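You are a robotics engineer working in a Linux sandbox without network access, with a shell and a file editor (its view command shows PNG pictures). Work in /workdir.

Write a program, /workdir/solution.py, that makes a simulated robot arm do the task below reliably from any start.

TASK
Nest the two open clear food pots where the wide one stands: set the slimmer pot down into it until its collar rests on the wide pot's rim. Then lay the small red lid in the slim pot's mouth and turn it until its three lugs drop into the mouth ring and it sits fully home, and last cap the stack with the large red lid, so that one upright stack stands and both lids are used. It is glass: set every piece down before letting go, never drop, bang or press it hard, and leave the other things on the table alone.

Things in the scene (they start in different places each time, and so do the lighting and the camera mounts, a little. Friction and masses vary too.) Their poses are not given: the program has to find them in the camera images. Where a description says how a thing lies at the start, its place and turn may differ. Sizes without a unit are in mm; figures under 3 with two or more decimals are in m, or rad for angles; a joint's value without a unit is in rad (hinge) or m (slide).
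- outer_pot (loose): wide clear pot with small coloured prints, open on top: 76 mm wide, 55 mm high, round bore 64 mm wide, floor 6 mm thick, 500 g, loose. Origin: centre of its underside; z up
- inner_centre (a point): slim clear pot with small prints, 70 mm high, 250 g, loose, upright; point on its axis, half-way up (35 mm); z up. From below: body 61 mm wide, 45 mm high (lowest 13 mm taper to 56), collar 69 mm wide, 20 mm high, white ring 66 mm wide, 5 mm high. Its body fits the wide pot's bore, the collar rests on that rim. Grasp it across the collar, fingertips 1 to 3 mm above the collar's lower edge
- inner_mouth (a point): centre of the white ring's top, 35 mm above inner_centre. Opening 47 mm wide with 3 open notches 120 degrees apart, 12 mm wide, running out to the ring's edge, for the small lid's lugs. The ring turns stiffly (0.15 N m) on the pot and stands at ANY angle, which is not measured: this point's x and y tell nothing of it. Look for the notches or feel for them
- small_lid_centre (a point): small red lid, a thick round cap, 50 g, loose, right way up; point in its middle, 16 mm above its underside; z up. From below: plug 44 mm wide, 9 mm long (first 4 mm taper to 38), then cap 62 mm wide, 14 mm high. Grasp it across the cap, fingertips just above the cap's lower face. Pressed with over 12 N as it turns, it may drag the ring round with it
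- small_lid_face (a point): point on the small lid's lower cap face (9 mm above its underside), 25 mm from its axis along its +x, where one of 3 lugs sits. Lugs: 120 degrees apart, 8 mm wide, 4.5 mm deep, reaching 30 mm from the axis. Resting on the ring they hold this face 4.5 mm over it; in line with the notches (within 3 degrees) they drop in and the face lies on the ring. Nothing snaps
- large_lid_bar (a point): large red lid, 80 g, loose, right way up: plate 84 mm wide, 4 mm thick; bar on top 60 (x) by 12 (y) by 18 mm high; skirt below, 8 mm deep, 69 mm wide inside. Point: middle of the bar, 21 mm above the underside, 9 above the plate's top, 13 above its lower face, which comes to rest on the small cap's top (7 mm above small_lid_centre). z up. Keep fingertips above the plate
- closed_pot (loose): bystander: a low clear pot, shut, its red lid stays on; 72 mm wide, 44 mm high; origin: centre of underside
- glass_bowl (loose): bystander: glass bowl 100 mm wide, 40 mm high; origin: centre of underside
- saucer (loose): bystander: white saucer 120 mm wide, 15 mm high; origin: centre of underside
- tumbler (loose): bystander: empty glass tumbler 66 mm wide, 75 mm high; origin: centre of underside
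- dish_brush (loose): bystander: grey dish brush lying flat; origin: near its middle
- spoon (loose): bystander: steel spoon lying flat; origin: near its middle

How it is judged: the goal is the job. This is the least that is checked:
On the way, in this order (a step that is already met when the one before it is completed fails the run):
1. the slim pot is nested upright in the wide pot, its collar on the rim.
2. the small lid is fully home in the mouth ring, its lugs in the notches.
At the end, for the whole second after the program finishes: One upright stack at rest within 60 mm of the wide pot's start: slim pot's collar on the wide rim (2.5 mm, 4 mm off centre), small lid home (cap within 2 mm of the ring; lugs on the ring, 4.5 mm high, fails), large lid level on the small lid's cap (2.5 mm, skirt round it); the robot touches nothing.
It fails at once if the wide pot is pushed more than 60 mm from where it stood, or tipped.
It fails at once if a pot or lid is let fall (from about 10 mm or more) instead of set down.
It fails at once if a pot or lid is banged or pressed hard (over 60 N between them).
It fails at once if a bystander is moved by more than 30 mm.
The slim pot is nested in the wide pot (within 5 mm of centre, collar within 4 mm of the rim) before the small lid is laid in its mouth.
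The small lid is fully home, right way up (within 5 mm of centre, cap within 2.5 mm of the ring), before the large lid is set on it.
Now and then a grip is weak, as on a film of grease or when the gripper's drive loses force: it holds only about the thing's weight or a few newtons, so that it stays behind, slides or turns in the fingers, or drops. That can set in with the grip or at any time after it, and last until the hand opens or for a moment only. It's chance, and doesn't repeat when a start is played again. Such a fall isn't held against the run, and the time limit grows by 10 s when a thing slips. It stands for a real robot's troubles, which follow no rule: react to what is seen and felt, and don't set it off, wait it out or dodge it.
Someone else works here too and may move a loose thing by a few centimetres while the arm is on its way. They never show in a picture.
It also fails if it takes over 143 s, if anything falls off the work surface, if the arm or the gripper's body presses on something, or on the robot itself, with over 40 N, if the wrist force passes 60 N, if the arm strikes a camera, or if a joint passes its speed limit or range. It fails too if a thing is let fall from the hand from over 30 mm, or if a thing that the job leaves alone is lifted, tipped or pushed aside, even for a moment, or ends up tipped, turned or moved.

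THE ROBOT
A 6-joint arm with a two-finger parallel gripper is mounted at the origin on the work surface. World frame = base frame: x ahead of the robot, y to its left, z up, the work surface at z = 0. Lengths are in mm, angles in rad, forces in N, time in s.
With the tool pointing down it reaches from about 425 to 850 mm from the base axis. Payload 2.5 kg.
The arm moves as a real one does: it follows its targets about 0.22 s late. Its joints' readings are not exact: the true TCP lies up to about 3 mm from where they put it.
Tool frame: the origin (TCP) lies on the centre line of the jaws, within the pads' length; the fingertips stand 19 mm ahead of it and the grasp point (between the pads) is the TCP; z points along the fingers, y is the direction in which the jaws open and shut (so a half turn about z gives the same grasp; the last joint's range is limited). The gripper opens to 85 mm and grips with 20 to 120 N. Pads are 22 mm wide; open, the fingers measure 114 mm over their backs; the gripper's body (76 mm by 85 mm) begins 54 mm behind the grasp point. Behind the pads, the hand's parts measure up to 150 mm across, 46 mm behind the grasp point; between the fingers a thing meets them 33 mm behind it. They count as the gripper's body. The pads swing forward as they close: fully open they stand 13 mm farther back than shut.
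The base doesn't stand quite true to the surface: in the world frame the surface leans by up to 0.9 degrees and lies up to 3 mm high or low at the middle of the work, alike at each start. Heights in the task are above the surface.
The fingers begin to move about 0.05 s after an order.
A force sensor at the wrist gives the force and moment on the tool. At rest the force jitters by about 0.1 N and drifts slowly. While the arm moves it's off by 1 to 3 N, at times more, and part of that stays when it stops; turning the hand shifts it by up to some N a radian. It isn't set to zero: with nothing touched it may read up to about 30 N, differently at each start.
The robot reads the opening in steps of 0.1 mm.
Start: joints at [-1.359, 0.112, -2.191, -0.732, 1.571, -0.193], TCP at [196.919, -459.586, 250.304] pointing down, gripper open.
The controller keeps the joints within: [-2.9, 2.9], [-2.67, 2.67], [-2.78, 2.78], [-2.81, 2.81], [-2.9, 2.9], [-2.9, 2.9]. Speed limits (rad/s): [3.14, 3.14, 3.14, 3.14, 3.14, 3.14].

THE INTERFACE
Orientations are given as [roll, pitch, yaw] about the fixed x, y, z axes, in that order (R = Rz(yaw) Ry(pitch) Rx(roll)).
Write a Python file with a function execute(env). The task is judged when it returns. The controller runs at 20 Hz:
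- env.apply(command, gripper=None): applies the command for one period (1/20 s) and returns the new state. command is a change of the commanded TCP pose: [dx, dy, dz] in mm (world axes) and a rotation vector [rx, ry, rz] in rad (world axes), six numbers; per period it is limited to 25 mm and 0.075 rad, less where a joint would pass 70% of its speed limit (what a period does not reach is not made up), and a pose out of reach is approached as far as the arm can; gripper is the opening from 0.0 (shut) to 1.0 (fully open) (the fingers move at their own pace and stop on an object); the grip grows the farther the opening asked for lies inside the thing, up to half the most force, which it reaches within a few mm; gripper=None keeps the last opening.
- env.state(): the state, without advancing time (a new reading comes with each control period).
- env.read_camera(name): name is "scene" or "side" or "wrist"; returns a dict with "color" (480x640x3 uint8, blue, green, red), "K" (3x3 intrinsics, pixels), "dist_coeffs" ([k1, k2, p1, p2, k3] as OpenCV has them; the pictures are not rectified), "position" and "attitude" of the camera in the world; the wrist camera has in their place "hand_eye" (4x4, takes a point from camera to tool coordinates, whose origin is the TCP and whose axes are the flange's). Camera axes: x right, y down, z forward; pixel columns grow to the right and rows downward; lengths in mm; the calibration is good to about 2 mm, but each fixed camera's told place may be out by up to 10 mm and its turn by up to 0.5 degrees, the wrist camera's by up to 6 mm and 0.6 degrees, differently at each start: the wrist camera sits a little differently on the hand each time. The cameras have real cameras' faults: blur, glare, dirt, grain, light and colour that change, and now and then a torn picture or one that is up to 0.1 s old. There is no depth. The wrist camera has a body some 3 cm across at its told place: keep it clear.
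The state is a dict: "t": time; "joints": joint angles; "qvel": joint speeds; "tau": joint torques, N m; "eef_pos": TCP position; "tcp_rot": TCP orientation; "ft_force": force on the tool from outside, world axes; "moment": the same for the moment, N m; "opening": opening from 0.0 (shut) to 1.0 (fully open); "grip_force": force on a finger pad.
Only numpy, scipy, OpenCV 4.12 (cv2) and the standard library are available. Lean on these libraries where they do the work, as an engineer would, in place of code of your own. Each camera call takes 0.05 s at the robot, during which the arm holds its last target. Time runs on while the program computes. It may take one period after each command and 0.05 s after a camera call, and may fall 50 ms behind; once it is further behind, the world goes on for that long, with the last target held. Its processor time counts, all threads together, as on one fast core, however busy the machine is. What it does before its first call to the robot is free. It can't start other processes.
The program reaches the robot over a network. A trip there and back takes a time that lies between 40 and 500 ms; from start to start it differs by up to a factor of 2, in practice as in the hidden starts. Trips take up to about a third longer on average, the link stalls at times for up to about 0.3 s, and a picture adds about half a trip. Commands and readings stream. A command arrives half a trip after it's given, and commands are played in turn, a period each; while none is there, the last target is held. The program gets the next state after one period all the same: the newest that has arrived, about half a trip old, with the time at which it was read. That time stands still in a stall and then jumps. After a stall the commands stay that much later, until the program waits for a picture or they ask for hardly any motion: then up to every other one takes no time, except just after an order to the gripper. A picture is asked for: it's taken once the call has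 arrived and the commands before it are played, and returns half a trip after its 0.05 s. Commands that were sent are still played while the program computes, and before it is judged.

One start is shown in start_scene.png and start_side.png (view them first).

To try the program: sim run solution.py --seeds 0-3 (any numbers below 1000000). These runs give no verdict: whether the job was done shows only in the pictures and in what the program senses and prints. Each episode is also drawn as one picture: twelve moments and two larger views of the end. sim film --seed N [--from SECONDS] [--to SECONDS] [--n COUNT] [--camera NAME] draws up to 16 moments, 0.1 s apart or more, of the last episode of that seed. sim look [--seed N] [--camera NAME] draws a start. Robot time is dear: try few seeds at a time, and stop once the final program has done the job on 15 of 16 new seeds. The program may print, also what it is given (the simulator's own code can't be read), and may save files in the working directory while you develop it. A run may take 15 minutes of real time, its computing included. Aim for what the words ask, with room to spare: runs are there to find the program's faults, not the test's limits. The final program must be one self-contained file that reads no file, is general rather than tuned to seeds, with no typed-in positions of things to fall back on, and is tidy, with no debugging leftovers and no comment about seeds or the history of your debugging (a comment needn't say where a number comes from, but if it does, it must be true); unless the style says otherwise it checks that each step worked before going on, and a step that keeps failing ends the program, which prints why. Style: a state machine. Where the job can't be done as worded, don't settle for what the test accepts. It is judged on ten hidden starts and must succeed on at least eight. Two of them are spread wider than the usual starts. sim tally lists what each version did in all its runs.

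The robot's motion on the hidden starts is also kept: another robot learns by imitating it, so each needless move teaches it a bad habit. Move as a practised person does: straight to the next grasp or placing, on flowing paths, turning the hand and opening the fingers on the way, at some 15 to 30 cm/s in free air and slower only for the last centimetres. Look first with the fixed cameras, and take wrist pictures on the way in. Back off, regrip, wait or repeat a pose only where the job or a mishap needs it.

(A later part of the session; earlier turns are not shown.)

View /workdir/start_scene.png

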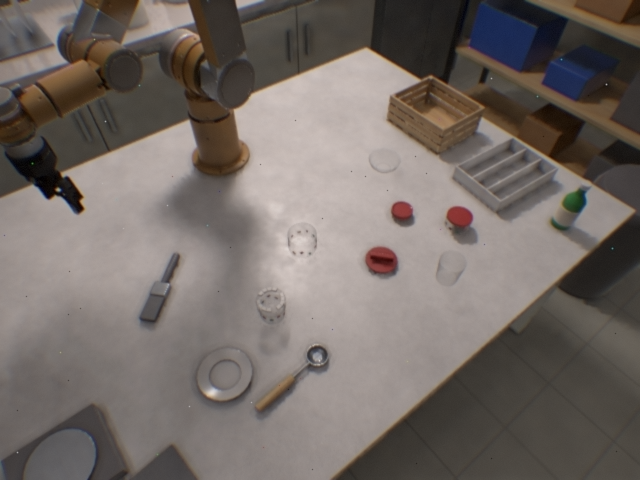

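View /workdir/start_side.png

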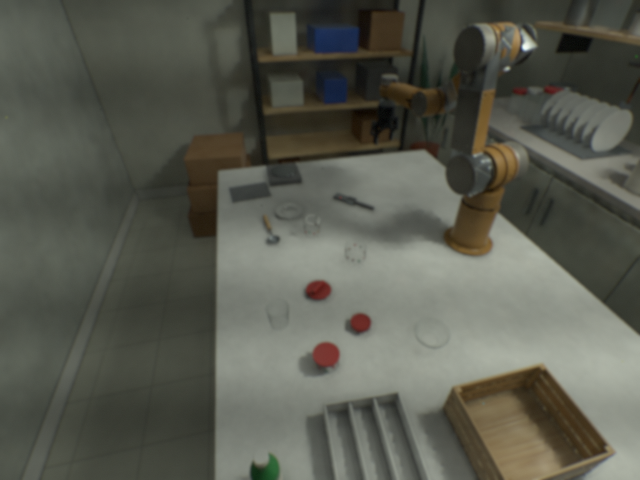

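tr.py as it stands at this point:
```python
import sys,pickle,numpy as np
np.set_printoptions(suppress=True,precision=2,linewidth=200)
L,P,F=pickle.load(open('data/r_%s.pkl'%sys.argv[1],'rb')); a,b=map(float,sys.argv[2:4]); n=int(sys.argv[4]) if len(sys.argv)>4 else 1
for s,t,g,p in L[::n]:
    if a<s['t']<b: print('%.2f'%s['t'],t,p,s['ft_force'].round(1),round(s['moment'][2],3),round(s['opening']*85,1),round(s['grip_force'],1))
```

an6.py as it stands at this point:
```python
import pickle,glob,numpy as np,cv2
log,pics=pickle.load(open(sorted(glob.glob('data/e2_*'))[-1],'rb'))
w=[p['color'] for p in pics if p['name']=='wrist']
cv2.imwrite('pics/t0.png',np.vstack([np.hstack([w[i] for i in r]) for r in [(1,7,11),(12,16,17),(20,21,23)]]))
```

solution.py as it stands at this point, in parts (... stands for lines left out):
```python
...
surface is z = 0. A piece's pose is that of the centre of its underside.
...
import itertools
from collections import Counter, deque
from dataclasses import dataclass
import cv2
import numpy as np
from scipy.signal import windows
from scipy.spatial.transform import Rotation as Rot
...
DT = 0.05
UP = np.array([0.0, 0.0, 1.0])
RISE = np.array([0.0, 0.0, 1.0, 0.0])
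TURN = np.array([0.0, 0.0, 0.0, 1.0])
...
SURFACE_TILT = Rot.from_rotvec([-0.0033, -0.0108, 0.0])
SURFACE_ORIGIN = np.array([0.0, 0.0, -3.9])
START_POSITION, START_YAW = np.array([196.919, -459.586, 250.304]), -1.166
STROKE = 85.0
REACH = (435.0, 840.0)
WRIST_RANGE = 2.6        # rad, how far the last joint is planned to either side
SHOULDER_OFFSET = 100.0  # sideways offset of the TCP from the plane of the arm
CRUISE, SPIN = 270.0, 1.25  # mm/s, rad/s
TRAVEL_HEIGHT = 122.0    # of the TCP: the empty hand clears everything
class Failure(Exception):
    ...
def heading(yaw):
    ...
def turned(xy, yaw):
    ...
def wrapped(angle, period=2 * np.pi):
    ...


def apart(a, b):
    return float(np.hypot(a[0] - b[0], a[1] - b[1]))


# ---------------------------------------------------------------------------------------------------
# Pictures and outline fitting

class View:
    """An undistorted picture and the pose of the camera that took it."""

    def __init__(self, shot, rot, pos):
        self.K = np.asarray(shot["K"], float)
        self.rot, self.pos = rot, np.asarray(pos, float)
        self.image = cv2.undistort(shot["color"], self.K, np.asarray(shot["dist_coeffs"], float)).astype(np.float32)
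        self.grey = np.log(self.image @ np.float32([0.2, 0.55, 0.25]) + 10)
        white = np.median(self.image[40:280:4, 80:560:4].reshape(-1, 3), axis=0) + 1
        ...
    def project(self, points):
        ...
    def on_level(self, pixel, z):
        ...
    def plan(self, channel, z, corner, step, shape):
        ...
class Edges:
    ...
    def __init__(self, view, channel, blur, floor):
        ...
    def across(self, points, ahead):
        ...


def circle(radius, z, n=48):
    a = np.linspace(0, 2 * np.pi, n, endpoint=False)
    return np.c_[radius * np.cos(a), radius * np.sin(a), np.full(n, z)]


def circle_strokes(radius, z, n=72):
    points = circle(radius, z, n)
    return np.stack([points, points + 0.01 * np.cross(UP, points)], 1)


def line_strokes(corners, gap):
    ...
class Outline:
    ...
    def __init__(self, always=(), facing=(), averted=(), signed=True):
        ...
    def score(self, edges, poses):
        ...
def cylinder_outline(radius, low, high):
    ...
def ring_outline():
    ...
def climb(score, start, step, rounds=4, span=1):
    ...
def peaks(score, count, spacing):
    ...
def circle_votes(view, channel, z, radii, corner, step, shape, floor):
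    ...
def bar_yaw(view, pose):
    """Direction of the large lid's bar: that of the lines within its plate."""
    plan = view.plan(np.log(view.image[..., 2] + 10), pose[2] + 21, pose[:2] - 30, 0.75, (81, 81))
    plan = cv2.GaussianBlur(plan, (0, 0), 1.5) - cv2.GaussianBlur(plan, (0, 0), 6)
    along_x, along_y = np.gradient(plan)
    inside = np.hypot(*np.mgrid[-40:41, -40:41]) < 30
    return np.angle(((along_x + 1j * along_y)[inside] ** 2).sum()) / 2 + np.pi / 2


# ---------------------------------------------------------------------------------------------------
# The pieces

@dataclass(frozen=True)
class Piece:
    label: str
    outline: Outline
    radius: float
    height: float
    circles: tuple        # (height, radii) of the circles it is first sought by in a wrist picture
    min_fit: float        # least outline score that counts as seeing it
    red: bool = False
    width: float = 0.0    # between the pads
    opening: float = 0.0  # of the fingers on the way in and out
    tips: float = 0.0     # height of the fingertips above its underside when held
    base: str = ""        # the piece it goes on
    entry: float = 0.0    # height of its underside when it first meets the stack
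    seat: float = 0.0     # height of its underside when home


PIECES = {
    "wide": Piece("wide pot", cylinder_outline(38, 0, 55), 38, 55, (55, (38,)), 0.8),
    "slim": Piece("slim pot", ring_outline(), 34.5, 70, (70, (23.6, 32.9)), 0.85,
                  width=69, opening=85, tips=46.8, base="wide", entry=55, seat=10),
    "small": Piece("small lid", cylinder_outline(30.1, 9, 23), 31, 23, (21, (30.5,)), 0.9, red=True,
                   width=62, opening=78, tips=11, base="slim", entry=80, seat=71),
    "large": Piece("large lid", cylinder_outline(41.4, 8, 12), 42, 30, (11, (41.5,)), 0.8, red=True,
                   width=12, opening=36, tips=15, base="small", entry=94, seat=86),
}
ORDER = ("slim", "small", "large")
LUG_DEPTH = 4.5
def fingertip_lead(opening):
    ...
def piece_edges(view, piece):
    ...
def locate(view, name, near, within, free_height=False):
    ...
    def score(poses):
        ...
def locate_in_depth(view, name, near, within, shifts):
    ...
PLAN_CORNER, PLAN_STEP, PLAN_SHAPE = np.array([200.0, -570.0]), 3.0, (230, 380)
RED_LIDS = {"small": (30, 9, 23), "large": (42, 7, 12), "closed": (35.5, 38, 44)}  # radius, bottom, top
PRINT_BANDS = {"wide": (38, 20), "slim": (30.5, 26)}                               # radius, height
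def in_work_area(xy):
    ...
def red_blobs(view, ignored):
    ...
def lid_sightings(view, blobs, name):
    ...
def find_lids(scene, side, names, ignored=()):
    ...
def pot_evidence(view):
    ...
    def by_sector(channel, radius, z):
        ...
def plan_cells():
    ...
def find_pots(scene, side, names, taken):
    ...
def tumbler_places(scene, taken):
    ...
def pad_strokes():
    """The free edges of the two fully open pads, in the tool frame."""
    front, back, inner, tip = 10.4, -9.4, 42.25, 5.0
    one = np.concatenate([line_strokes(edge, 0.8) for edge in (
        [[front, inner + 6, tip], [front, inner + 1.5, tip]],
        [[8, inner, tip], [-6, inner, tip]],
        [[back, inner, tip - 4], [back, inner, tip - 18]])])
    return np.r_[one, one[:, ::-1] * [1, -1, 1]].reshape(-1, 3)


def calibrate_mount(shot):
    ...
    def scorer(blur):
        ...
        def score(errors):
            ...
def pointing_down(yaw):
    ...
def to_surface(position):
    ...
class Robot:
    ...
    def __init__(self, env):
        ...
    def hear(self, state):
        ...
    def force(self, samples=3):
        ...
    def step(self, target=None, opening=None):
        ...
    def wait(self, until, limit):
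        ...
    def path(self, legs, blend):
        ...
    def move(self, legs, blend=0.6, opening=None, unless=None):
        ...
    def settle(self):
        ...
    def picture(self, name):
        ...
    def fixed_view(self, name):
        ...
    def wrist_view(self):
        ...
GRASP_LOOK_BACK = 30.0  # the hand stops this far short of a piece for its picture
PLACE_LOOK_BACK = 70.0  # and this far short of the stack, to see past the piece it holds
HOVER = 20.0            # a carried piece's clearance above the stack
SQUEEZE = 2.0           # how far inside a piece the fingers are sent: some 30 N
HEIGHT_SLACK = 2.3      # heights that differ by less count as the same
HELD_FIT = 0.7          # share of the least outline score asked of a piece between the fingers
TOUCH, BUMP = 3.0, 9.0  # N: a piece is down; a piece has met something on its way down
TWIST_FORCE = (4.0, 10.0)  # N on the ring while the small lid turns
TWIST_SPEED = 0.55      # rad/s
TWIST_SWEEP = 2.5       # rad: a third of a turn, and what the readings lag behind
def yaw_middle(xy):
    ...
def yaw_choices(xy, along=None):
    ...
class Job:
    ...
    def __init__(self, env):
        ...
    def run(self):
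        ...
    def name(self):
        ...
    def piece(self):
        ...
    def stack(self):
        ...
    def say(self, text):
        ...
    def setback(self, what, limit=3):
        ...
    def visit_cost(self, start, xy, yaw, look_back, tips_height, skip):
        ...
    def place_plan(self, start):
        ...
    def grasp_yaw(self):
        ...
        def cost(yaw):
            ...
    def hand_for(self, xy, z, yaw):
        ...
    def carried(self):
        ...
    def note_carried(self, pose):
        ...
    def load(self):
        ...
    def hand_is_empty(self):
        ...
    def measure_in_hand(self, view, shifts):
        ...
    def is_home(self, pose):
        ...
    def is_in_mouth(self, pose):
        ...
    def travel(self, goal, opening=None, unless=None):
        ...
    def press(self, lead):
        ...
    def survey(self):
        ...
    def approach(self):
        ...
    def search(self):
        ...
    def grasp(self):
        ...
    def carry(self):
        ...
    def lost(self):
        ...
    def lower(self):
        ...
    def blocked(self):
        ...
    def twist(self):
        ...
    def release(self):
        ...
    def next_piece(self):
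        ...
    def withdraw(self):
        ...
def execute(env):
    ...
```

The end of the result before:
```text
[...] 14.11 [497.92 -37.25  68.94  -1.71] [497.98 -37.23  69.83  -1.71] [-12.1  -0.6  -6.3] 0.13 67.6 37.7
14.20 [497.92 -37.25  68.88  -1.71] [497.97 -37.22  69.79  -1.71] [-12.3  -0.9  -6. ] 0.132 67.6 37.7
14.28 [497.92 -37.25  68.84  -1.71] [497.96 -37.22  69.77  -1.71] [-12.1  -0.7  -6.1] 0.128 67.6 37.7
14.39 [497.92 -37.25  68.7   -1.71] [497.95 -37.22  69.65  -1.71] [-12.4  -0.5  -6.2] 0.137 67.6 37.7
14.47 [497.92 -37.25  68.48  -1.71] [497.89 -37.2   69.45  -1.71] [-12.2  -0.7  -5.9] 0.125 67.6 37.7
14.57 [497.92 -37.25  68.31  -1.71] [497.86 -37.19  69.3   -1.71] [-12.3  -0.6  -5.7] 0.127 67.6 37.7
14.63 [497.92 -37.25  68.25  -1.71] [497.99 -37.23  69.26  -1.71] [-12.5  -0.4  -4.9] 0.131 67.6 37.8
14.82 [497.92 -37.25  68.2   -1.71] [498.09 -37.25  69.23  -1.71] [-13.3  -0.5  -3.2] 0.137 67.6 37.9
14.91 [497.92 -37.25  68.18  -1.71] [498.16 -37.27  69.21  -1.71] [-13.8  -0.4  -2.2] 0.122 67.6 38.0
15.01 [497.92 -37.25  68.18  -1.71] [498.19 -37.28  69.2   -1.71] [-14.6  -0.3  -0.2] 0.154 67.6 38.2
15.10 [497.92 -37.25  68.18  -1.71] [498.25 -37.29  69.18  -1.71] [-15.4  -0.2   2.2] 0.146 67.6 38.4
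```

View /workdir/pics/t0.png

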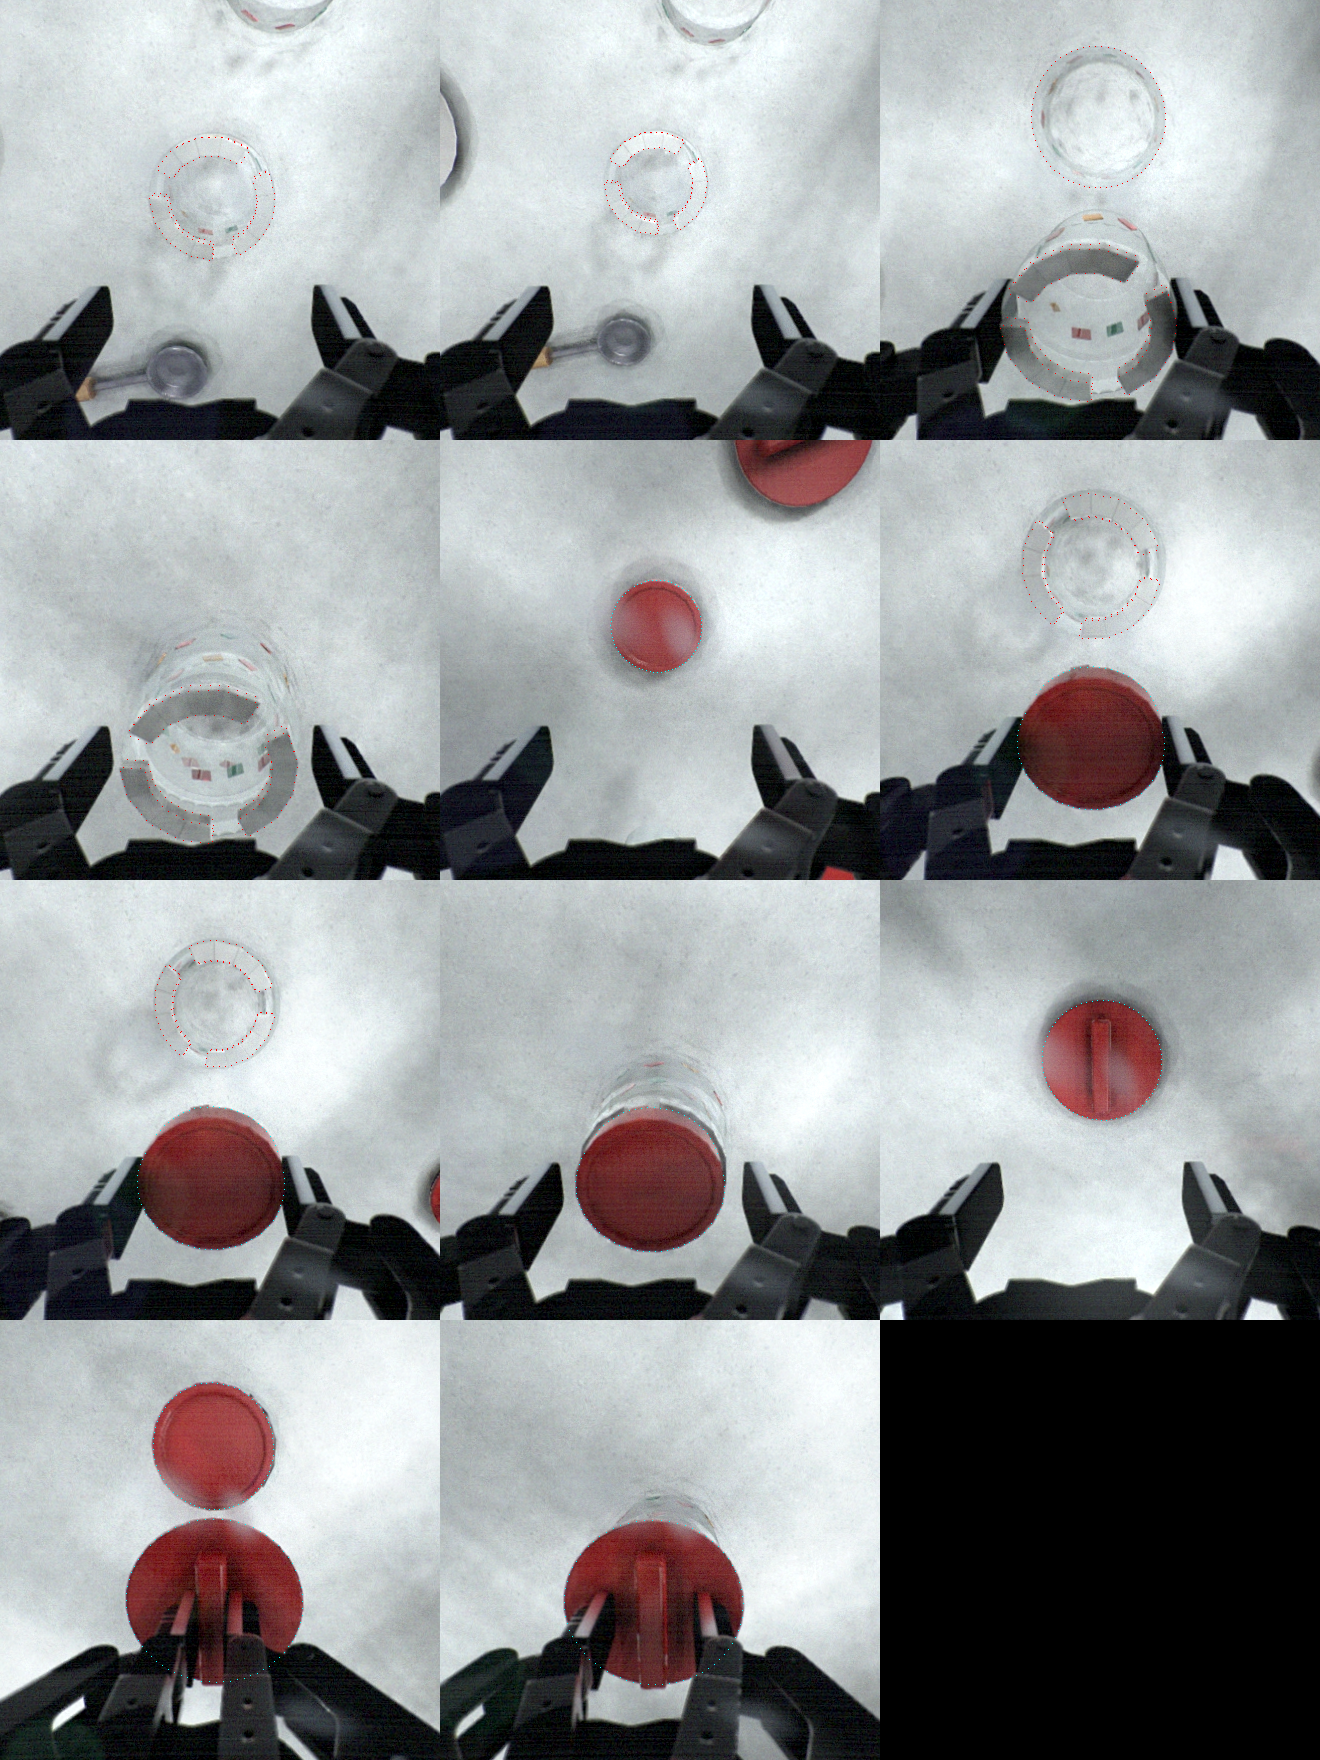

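```bash
cd /workdir; python3 - <<'E'
s=open('solution.py').read()
a=s.index("def circle_strokes"); b=s.index("def climb")
s=s[:a]+'''def circle_strokes(radius, z):
    points = circle(radius, z, 18 * RUN)
    return np.stack([points, points + 0.01 * np.cross(UP, points)], 1)


def line_strokes(corners):
    """A run of strokes along each side of a polyline."""
    corners = np.asarray(corners, float)
    sides = np.diff(corners, axis=0)[:, None]
    points = corners[:-1, None] + sides * (np.arange(RUN)[:, None] + 0.5) / RUN
    return np.stack([points, points + 0.01 * sides], 2).reshape(-1, 2, 3)


class Outline:
    """The edges of an upright thing, as runs of short strokes that go anticlockwise round its material.

    Each part is (strokes, side, signed). With side 1 or -1 an edge shows only where the wall it bounds faces
    the camera or is averted from it; with 0 it always does. A signed edge must be darker within than without.
    """

    def __init__(self, *parts):
        strokes, sides, signs = zip(*parts)
        runs = [len(part) // RUN for part in strokes]
        self.strokes = np.concatenate(strokes).reshape(-1, 3)
        self.side, self.signed = np.repeat(sides, runs), np.repeat(signs, runs)

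    def score(self, edges, poses):
        """Mean edge strength along the visible runs, for each of the poses."""
        placed = self.strokes @ Rot.from_rotvec(poses[:, 3:] * UP).inv().as_matrix() + poses[:, None, :3]
        points, ahead = placed[:, 0::2], placed[:, 1::2]
        along, sight = (ahead - points)[:, RUN // 2::RUN], edges.view.pos - points[:, RUN // 2::RUN]
        seen = (along[..., 1] * sight[..., 0] - along[..., 0] * sight[..., 1]) * self.side >= 0
        strength = edges.across(points, ahead).reshape(len(poses), -1, RUN).mean(2)
        return (np.where(self.signed, strength, np.abs(strength)) * seen).sum(1) / seen.sum(1)


def cylinder_outline(bottom, top):
    """The silhouette between two circles, each given as (radius, height)."""
    return Outline((circle_strokes(*bottom), 1, True), (circle_strokes(*top), -1, True))


def ring_outline():
    """The slim pot's mouth ring: three sectors with a notch between them, each of four segments with dark seams."""
    parts = []
    for first in (0, 120, 240):
        a = np.radians(first + np.linspace(12.3, 107.7, 5))
        spokes = np.c_[np.cos(a), np.sin(a), np.zeros(5)]
        top = line_strokes(np.r_[33.2 * spokes, 23.9 * spokes[::-1], 33.2 * spokes[:1]] + 70 * UP)
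        parts += [(top, 0, False), (top - 5 * UP, 1, False)]
        for spoke in spokes[1:-1]:
            seam, aside = line_strokes(np.outer([25, 32], spoke) + 70 * UP), 0.55 * np.cross(spoke, UP)
            parts += [(seam + aside, 0, True), (seam[:, ::-1] - aside, 0, True)]
    return Outline(*parts)


'''+s[b:]
s=s.replace("# Pictures and outline fitting\n","# Pictures and outline fitting\n\nRUN = 5  # strokes of an edge that are averaged together\n\n")
s=s.replace("line_strokes(edge, 0.8) for edge in (","line_strokes(edge) for edge in (")
s=s.replace("[[8, inner, tip], [-6, inner, tip]],","np.linspace([8, inner, tip], [-6, inner, tip], 4),").replace("[[back, inner, tip - 4], [back, inner, tip - 18]])","np.linspace([back, inner, tip - 4], [back, inner, tip - 18], 4))")
s=s.replace("cylinder_outline(38, 0, 55)","cylinder_outline((38, 0), (38, 55))").replace("cylinder_outline(30.1, 9, 23)","cylinder_outline((30.1, 9), (30.1, 23))").replace("cylinder_outline(41.4, 8, 12)","cylinder_outline((41.4, 8), (41.4, 12))")
open('solution.py','w').write(s)
E
cat > ev.py <<'E'
import sys,pickle,glob,time
from solution import *
np.set_printoptions(suppress=True,precision=2,linewidth=200)
for f in sorted(glob.glob('data/r_*')):
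    L,P,F=pickle.load(open(f,'rb'))
    for tag,i,rot,pos,name,guess,pose,fit in F:
        v=View(P[i],rot,pos)
        if name=='slim':
            t=time.time(); p,q=locate(v,name,guess,55 if 'look' in tag else 10); t=time.time()-t
            pf,qf=locate(v,name,p,10,True)
            print(f[7:12],tag.ljust(11),round(fit,2),'->',round(q,2),(p-pose)[:2],'dz %.1f'%(pf-p)[2],'%.3f'%t)
        elif 'look' in tag:
            print('                                                           null',name,[round(locate(v,n,np.r_[guess[:2],0,0],65)[1],2) for n in PIECES if n!=name])
    fz=np.array([l[0]['ft_force'] for l in L]); d=np.linalg.norm(fz-fz[0],axis=1); print('peaks',[(round(L[k][0]['t'],1),round(d[k])) for k in range(10,len(d)-10) if d[k]>11 and d[k]==d[k-10:k+10].max()])
E
python3 ev.py
```

```text
36841 grasp look  0.85 -> 0.62 [-0.1 -0.4] dz 4.0 0.042
36841 grasp look  1.07 -> 0.84 [0.1 0.1] dz -1.2 0.043
36841 in hand     1.3 -> 0.95 [0.2 0. ] dz 0.2 0.039
                                                           null wide [0.37, 0.14, 0.11]
36841 in hand     1.36 -> 0.89 [ 0.7 -0. ] dz 1.2 0.034
                                                           null small [0.61, 0.56, 0.35]
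36841 place look  0.85 -> 0.72 [-0.4 -0.8] dz 3.8 0.036
36841 place look  0.94 -> 0.78 [0.15 0.2 ] dz -1.0 0.044
                                                           null large [0.96, 0.43, 0.34]
                                                           null small [1.78, 0.43, 0.66]
peaks []
39070 grasp look  1.14 -> 0.94 [0.  0.2] dz -1.0 0.055
39070 held        1.3 -> 1.0 [-0.1  0.1] dz 0.0 0.030
                                                           null wide [0.44, 0.02, 0.08]
39070 released    1.15 -> 0.95 [0.1 0.1] dz 1.2 0.033
                                                           null small [0.62, 0.55, 0.3]
39070 place look  1.17 -> 0.89 [-0.1 -0.1] dz 1.2 0.035
                                                           null large [0.98, 0.42, 0.37]
                                                           null small [1.79, 0.42, 0.61]
peaks [(22.3, 14), (32.7, 16), (33.4, 15)]
42548 grasp look  1.31 -> 1.08 [0.1 0.1] dz -0.2 0.038
42548 in hand     0.94 -> 0.69 [ 0.05 -0.9 ] dz 1.8 0.038
                                                           null wide [0.48, 0.13, 0.12]
42548 in hand     1.16 -> 0.84 [ 0.15 -0.7 ] dz 1.6 0.042
                                                           null small [0.54, 0.55, 0.33]
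42548 place look  1.61 -> 1.24 [0. 0.] dz -0.2 0.037
                                                           null large [1.1, 0.43, 0.35]
                                                           null small [1.41, 0.37, 0.63]
peaks [(29.7, 15)]
49983 grasp look  1.0 -> 0.77 [-0.1  0. ] dz 0.2 0.035
49983 in hand     1.27 -> 0.91 [-0.1 -0.1] dz 0.0 0.037
                                                           null wide [0.39, 0.2, 0.15]
49983 in hand     1.2 -> 0.85 [0.1 0.7] dz 0.8 0.031
                                                           null small [0.66, 0.55, 0.35]
49983 place look  1.13 -> 0.89 [-0.2 -0.1] dz 1.2 0.041
                                                           null large [0.97, 0.39, 0.33]
                                                           null small [1.12, 0.38, 0.68]
peaks [(31.6, 17)]
52355 grasp look  1.24 -> 1.01 [-0.1  -0.05] dz 0.4 0.042
52355 held        1.03 -> 0.85 [ 0.  -0.1] dz 0.4 0.038
                                                           null wide [0.46, 0.13, 0.16]
52355 released    1.08 -> 0.89 [ 0.  -0.1] dz 1.2 0.041
                                                           null small [0.6, 0.57, 0.31]
52355 place look  1.59 -> 1.24 [0. 0.] dz -0.6 0.037
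                                                           null large [1.02, 0.43, 0.37]
                                                           null small [1.72, 0.44, 0.53]
peaks [(25.2, 12), (33.3, 13), (44.5, 13)]
52866 grasp look  1.46 -> 1.09 [0. 0.] dz -0.2 0.038
52866 in hand     1.29 -> 1.03 [ 0.1 -0.1] dz -0.6 0.034
                                                           null wide [0.43, 0.11, 0.1]
52866 in hand     1.32 -> 1.1 [0.05 0.2 ] dz 0.2 0.051
                                                           null small [0.61, 0.46, 0.32]
52866 place look  1.35 -> 1.04 [0. 0.] dz 0.0 0.043
                                                           null large [1.06, 0.49, 0.39]
                                                           null small [1.78, 0.43, 0.61]
peaks [(28.4, 11)]
```

```bash
cd /workdir; cat > zoom.py <<'E'
import sys,pickle
from solution import *
out=[]
for a in sys.argv[1:]:
    k,j=a.split(':'); L,P,F=pickle.load(open('data/r_%s.pkl'%k,'rb'))
    tag,i,rot,pos,name,guess,pose,fit=F[int(j)]; v=View(P[i],rot,pos); pose,q=locate(v,name,pose,10)
    O=PIECES[name].outline; pl=Rot.from_rotvec(pose[3]*UP).apply(O.strokes)+pose[:3]; p,ah=pl[0::2],pl[1::2]; al,s=ah-p,pos-p
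    uv=v.project(p[(al[:,1]*s[:,0]-al[:,0]*s[:,1])*np.repeat(O.side,RUN)>=0]); c=((uv.max(0)+uv.min(0))/2).astype(int); r=int(np.ptp(uv,axis=0).max()/2+10); o=np.maximum(c-r,0)
    im=v.image[o[1]:o[1]+2*r,o[0]:o[0]+2*r]; lo,hi=np.percentile(im,[.5,99.8]); im=cv2.resize(np.clip((im-lo)/(hi-lo)*255,0,255).astype(np.uint8),(640,640),interpolation=cv2.INTER_CUBIC)
    for u in (uv-o+.5)*320/r: cv2.circle(im,(int(u[0]),int(u[1])),1,(255,255,0) if PIECES[name].red else (0,0,255),-1)
    out.append(im)
while len(out)%3: out.append(out[0]*0)
cv2.imwrite('pics/t0.png',np.vstack([np.hstack(out[i:i+3]) for i in range(0,len(out),3)]))
E
python3 zoom.py 36841:0 36841:7 42548:1 49983:5 42548:5 42548:10; python3 tr.py 49983 27 33 3
```

View /workdir/pics/t0.png

```text
27.09 [499.61 -35.88 100.    -2.1 ] [499.66 -35.87 100.95  -2.1 ] [-13.5  -0.3  -2.6] 0.142 60.4 28.2
27.24 [499.61 -35.88  99.91  -2.1 ] [499.81 -35.9  100.89  -2.1 ] [-15.    0.1   0.6] 0.152 60.4 28.4
27.38 [499.61 -35.88  99.9   -2.06] [499.88 -35.91 100.84  -2.1 ] [-16.5   0.6   3.2] 0.148 60.4 28.6
27.51 [499.61 -35.88  99.9   -1.97] [499.91 -35.91 100.82  -2.1 ] [-16.7   0.6   3.7] 0.145 60.4 28.7
27.68 [499.61 -35.88  99.9   -1.89] [499.97 -35.92 100.8   -2.1 ] [-16.9   0.5   4.5] 0.153 60.4 28.7
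27.75 [499.61 -35.88  99.9   -1.81] [500.09 -35.95 100.8   -2.1 ] [-16.7   0.4   5. ] 0.162 60.4 28.7
27.98 [499.61 -35.88  99.9   -1.73] [500.2  -35.98 100.81  -2.09] [-13.6  -0.7   2.2] 0.052 60.4 28.6
28.10 [499.61 -35.88  99.9   -1.64] [500.36 -36.18 100.84  -2.04] [-13.1  -0.7   2. ] 0.058 60.4 28.6
28.20 [499.61 -35.88  99.9   -1.56] [500.37 -36.17 100.84  -2.01] [-13.2  -0.9   1.3] 0.059 60.4 28.6
28.45 [499.61 -35.88  99.9   -1.48] [500.39 -36.13 100.84  -1.89] [-12.6  -0.3   1.9] 0.051 60.4 28.6
28.58 [499.61 -35.88  99.9   -1.4 ] [500.35 -36.22 100.84  -1.81] [-13.8  -0.9   2.2] 0.042 60.4 28.6
28.71 [499.61 -35.88  99.9   -1.31] [500.33 -36.26 100.83  -1.74] [-13.5  -1.9   2.6] 0.036 60.4 28.6
28.90 [499.61 -35.88  99.9   -1.23] [500.33 -36.26 100.82  -1.67] [-12.5  -0.9   1.3] 0.05 60.4 28.5
29.04 [499.61 -35.88  99.9   -1.15] [500.29 -36.14 100.72  -1.56] [-12.5  -0.6  -0.1] 0.098 60.4 28.4
29.12 [499.61 -35.88  99.85  -1.07] [500.21 -35.99 100.62  -1.52] [-12.1  -0.6  -1.7] 0.083 60.4 28.4
29.34 [499.61 -35.88  99.82  -0.99] [499.67 -35.88  99.89  -1.41] [-13.7  -1.9  -4.2] 0.096 60.4 28.1
29.46 [499.61 -35.88  99.22  -0.99] [499.49 -36.2   99.81  -1.33] [-13.4  -2.2  -3.7] 0.038 60.4 28.1
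29.57 [499.61 -35.88  98.32  -0.99] [499.47 -36.23  99.77  -1.26] [-13.7  -2.7  -4. ] 0.036 60.4 28.1
29.78 [499.61 -35.88  98.18  -0.99] [499.45 -36.27  99.76  -1.16] [-12.8  -2.8  -3.5] 0.018 60.4 28.1
29.90 [499.61 -35.88  98.16  -0.99] [499.47 -36.22  99.77  -1.08] [-13.3  -2.2  -3.4] 0.043 60.4 28.1
30.09 [499.61 -35.88  98.09  -0.99] [499.5  -36.17  99.73  -1.03] [-13.   -1.8  -3.1] 0.013 60.4 28.1
30.23 [499.61 -35.88  97.32  -0.99] [499.38 -36.13  98.99  -1.  ] [-13.   -1.6  -3.4] 0.024 60.4 28.1
30.38 [499.61 -35.88  96.67  -0.99] [499.37 -36.15  98.37  -0.99] [-13.2  -1.2  -3.5] 0.013 60.4 28.1
30.49 [499.61 -35.88  96.41  -0.99] [499.39 -36.16  98.14  -0.99] [-13.2  -1.3  -3.6] 0.003 60.4 28.1
30.66 [499.61 -35.88  96.33  -0.99] [499.4  -36.14  98.09  -0.99] [-13.6  -1.4  -3.7] 0.009 60.4 28.1
30.84 [499.61 -35.88  95.86  -0.99] [499.45 -36.12  97.65  -0.99] [-13.8  -1.6  -3. ] 0.001 60.4 28.1
30.98 [499.61 -35.88  95.15  -0.99] [499.43 -36.12  96.97  -0.99] [-13.8  -2.   -3.5] 0.002 60.4 28.2
31.12 [499.61 -35.88  94.74  -0.99] [499.42 -36.12  96.59  -0.99] [-14.1  -2.3  -2.4] 0.004 60.4 28.2
31.27 [499.61 -35.88  94.61  -0.99] [499.45 -36.15  96.49  -0.99] [-15.1  -2.   -1. ] -0.018 60.4 28.3
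31.39 [499.61 -35.88  94.55  -0.99] [499.48 -36.17  96.45  -0.99] [-16.1  -2.    0.6] -0.014 60.4 28.5
31.59 [499.61 -35.88  94.55  -0.99] [499.62 -36.2   96.31  -0.99] [-21.1  -1.8   8. ] -0.034 60.4 29.2
32.50 [499.61 -35.88  94.81  -0.99] [499.79 -35.71  94.61  -0.99] [-12.7  -1.   -4.2] 0.068 78.0 0.0
32.57 [499.61 -35.88  98.    -0.99] [499.72 -35.71  94.55  -0.99] [-12.6  -1.   -4.2] 0.072 78.0 0.0
32.81 [499.6  -35.98 106.52  -0.99] [499.75 -35.77  94.59  -0.99] [-12.6  -0.9  -4. ] 0.06 78.0 0.0
32.95 [499.36 -40.01 116.27  -0.96] [499.73 -35.79  94.58  -0.99] [-12.6  -1.   -4. ] 0.05 78.0 0.0
```

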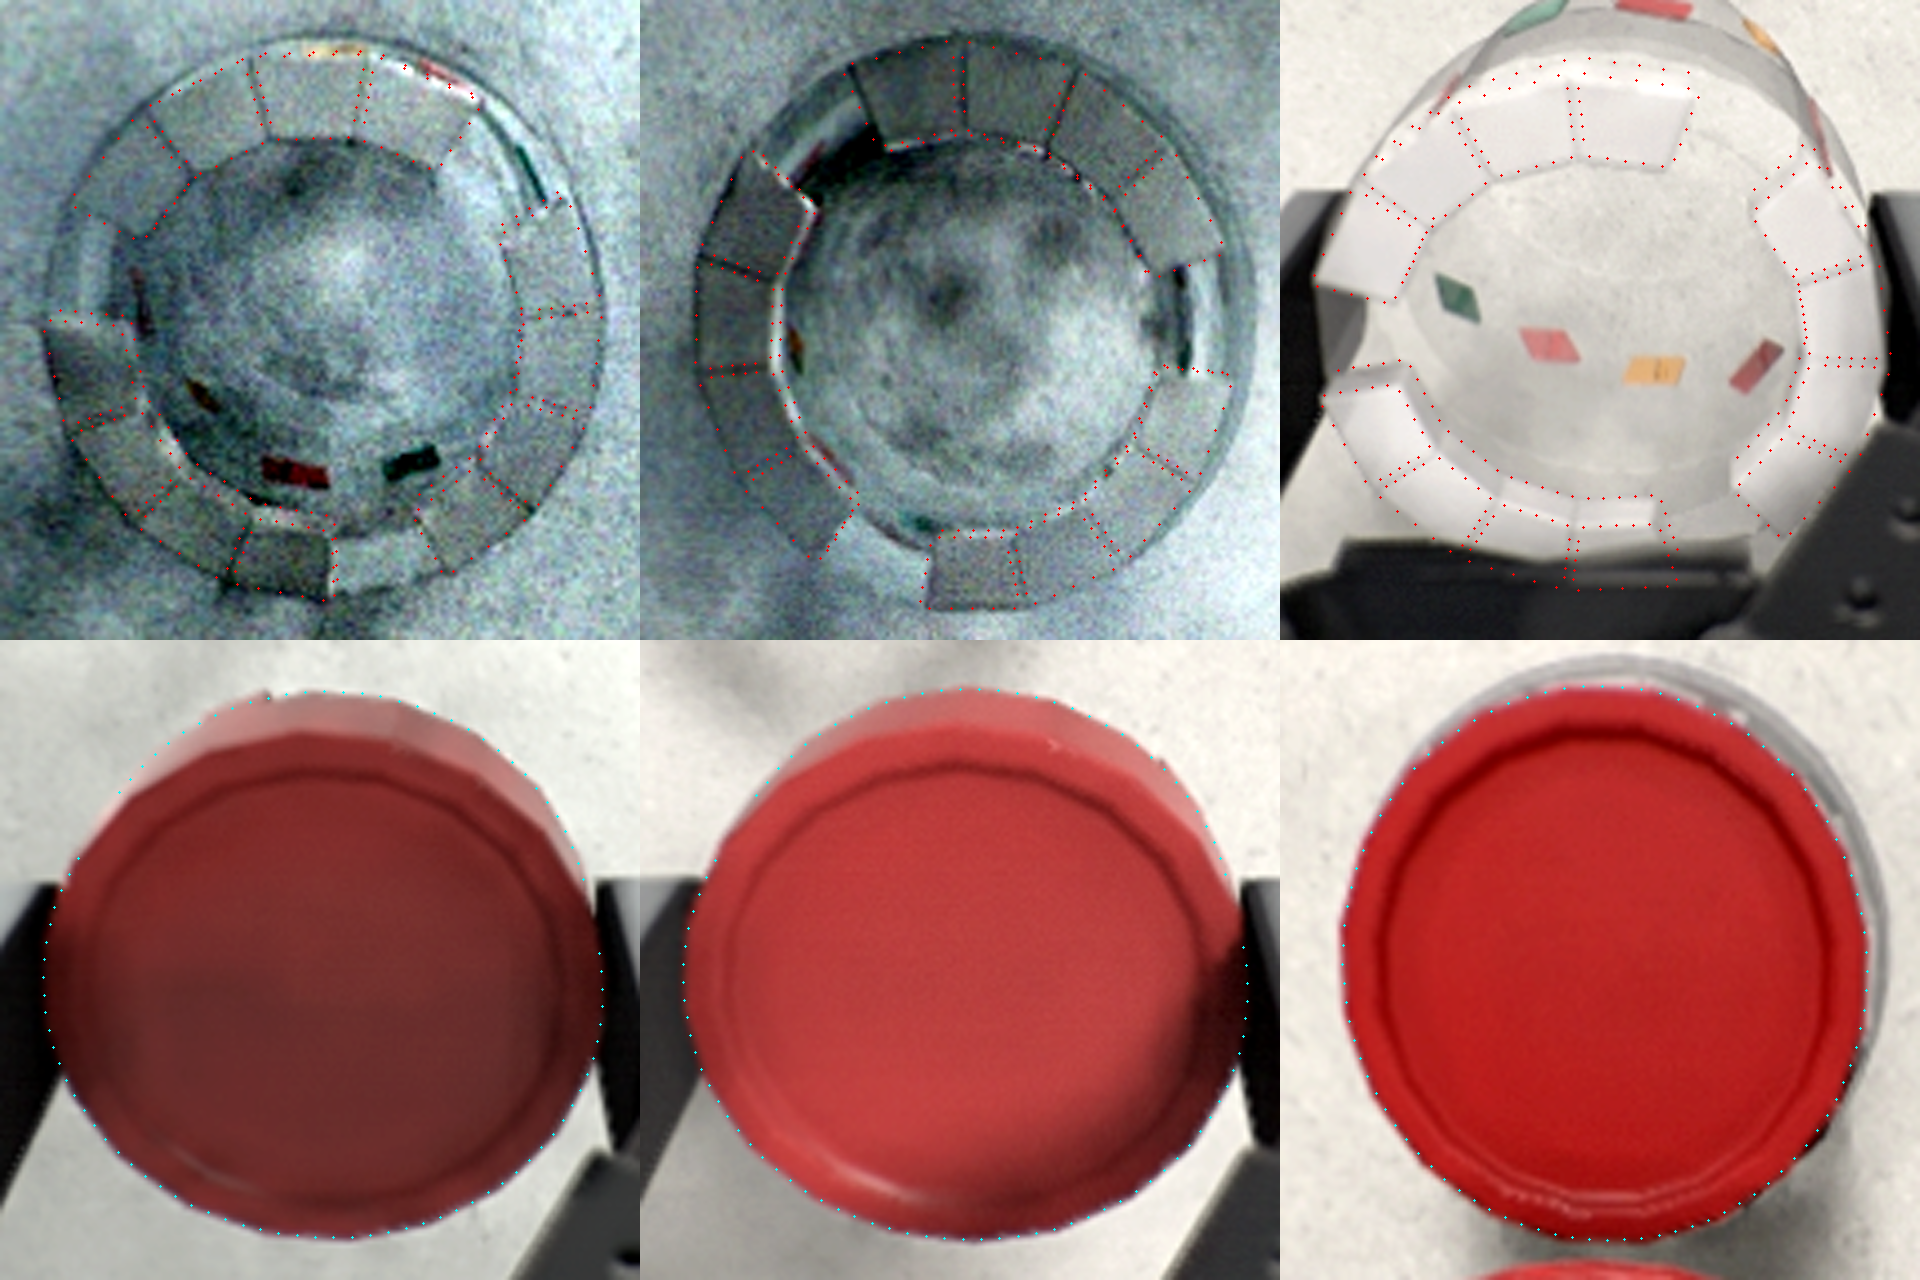

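```bash
cd /workdir; cat > tune.py <<'E'
import sys,pickle,glob,time
from solution import *
np.set_printoptions(suppress=True,precision=2,linewidth=200)
D=[]
for f in sorted(glob.glob('data/r_*')):
    L,P,F=pickle.load(open(f,'rb'))
    for n,(tag,i,rot,pos,name,guess,pose,fit) in enumerate(F):
        held='look' not in tag
        if held and guess[2]<PIECES[name].seat+8: continue
        D.append((held,name,View(P[i],rot,pos),guess,np.r_[pose[:2],guess[2],pose[3]]))
def ring(ri,ro,half,off):
    parts=[]
    for first in (0, 120, 240):
        a = np.radians(first + np.linspace(half, 120-half, 5)); spokes = np.c_[np.cos(a), np.sin(a), np.zeros(5)]
        top = line_strokes(np.r_[ro * spokes, ri * spokes[::-1], ro * spokes[:1]] + 70 * UP)
        parts += [(top, 0, False), (top - 5 * UP, 1, False)]
        for spoke in spokes[1:-1]:
            seam, aside = line_strokes(np.outer([25, 32], spoke) + 70 * UP), off * np.cross(spoke, UP)
            parts += [(seam + aside, 0, True), (seam[:, ::-1] - aside, 0, True)]
    return Outline(*parts)
def ev(name,O,label,blur=None):
    r={0:[],1:[]}
    for held,n,v,g,p in D:
        if n!=name: continue
        E=piece_edges(v,PIECES[n]) if blur is None else Edges(v,v.grey,*blur); sc=lambda x:O.score(E,x); y=.01*(n=='slim')
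        a,q=climb(sc,p,[.5,.5,0,y],3); b,_=climb(sc,a,[.3,.3,.8,y],3)
        x=v.rot[:2,1]; x=-x/np.linalg.norm(x)
        r[held].append((q,(a-g)[:2]@x,(b-a)[2]))
    a,b=np.array(r[0]),np.array(r[1]).reshape(-1,3)
    print(name,label,'look q',a[:,0].mean().round(3),a[:,0].min().round(2),'dz',a[:,2].mean().round(1),a[:,2].std().round(1),*(('| held q',b[:,0].mean().round(3),b[:,0].min().round(2),'dx',b[:,1].mean().round(2),b[:,1].std().round(2),'dz',b[:,2].mean().round(1),b[:,2].std().round(1)) if len(b) else ()))
for p in [(23.9,33.2,12.3,.55),(23.5,33.2,12.3,.55),(24.2,33.2,12.3,.55),(23.9,33.5,12.3,.55),(23.9,32.9,12.3,.55),(23.9,33.2,11.6,.55),(23.9,33.2,13,.55),(23.9,33.2,12.3,.7)]: ev('slim',ring(*p),p)
for b in [(.6,.003),(1,.003),(1,.001),(.8,.001)]: ev('slim',ring(23.9,33.2,12.3,.55),b,b)
for p in [((30.1,9),(30.1,23)),((30.8,9),(30.1,23)),((30.8,9),(30.3,22)),((30.8,9),(30.5,21)),((30.8,9),(29.9,24)),((31,8),(30.1,23))]: ev('small',cylinder_outline(*p),p)
for p in [((41.4,8),(41.4,12)),((41.8,8),(41.4,12)),((41.7,8),(41.7,12)),((41.2,8),(41.2,12))]: ev('large',cylinder_outline(*p),p)
for p in [((38,0),(38,55)),((38,0),(37.8,55))]: ev('wide',cylinder_outline(*p),p)
E
python3 tune.py
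```

```text
slim (23.9, 33.2, 12.3, 0.55) look q 0.941 0.62 dz 0.3 1.5 | held q 0.905 0.69 dx 0.26 0.4 dz 0.3 0.5
slim (23.5, 33.2, 12.3, 0.55) look q 0.87 0.57 dz 1.4 1.0 | held q 0.867 0.64 dx 0.21 0.26 dz 0.6 0.4
slim (24.2, 33.2, 12.3, 0.55) look q 0.945 0.66 dz -0.3 1.6 | held q 0.868 0.72 dx 0.3 0.33 dz -0.4 0.5
slim (23.9, 33.5, 12.3, 0.55) look q 0.911 0.65 dz -0.2 1.8 | held q 0.902 0.69 dx 0.21 0.41 dz -0.2 0.7
slim (23.9, 32.9, 12.3, 0.55) look q 0.938 0.6 dz 1.3 1.3 | held q 0.872 0.68 dx 0.34 0.35 dz 0.7 0.7
slim (23.9, 33.2, 11.6, 0.55) look q 0.855 0.58 dz 0.4 1.4 | held q 0.829 0.61 dx 0.12 0.29 dz 0.1 0.3
slim (23.9, 33.2, 13, 0.55) look q 0.997 0.66 dz 0.4 1.6 | held q 0.954 0.73 dx 0.34 0.33 dz 0.2 0.5
slim (23.9, 33.2, 12.3, 0.7) look q 0.95 0.63 dz 0.4 1.5 | held q 0.907 0.69 dx 0.3 0.38 dz 0.3 0.5
slim (0.6, 0.003) look q 0.972 0.64 dz 0.7 1.5 | held q 0.926 0.7 dx 0.32 0.34 dz 0.3 0.6
slim (1, 0.003) look q 0.903 0.6 dz 0.4 1.7 | held q 0.879 0.67 dx 0.28 0.41 dz 0.3 0.8
slim (1, 0.001) look q 0.994 0.69 dz 0.4 1.7 | held q 0.936 0.73 dx 0.28 0.41 dz 0.3 0.8
slim (0.8, 0.001) look q 1.027 0.71 dz 0.3 1.5 | held q 0.96 0.74 dx 0.26 0.4 dz 0.3 0.5
small ((30.1, 9), (30.1, 23)) look q 1.62 1.48 dz 0.9 0.5 | held q 1.282 1.19 dx 1.16 0.42 dz 0.3 0.3
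small ((30.8, 9), (30.1, 23)) look q 1.594 1.48 dz 0.2 1.0 | held q 1.232 1.14 dx 0.82 0.37 dz -0.7 0.3
small ((30.8, 9), (30.3, 22)) look q 1.613 1.49 dz 0.1 0.9 | held q 1.276 1.19 dx 0.45 0.42 dz 0.1 0.3
small ((30.8, 9), (30.5, 21)) look q 1.628 1.5 dz 0.1 0.9 | held q 1.232 1.11 dx 0.04 0.45 dz 0.9 0.3
small ((30.8, 9), (29.9, 24)) look q 1.571 1.46 dz 0.3 1.2 | held q 1.107 1.02 dx 1.25 0.32 dz -1.5 0.3
small ((31, 8), (30.1, 23)) look q 1.574 1.46 dz -0.0 1.2 | held q 1.135 1.05 dx 0.61 0.29 dz -1.4 0.4
large ((41.4, 8), (41.4, 12)) look q 1.68 1.66 dz 1.5 0.5 | held q 1.073 0.89 dx 0.43 0.47 dz 0.7 0.5
large ((41.8, 8), (41.4, 12)) look q 1.685 1.66 dz 1.2 0.6 | held q 1.067 0.89 dx 0.06 0.45 dz 0.6 0.5
large ((41.7, 8), (41.7, 12)) look q 1.726 1.66 dz -0.1 0.6 | held q 1.093 0.94 dx 0.12 0.48 dz -0.3 0.5
large ((41.2, 8), (41.2, 12)) look q 1.587 1.53 dz 2.6 0.6 | held q 1.016 0.82 dx 0.65 0.51 dz 1.5 0.4
wide ((38, 0), (38, 55)) look q 1.57 1.27 dz 0.2 0.4
wide ((38, 0), (37.8, 55)) look q 1.459 1.11 dz 1.3 0.4
```

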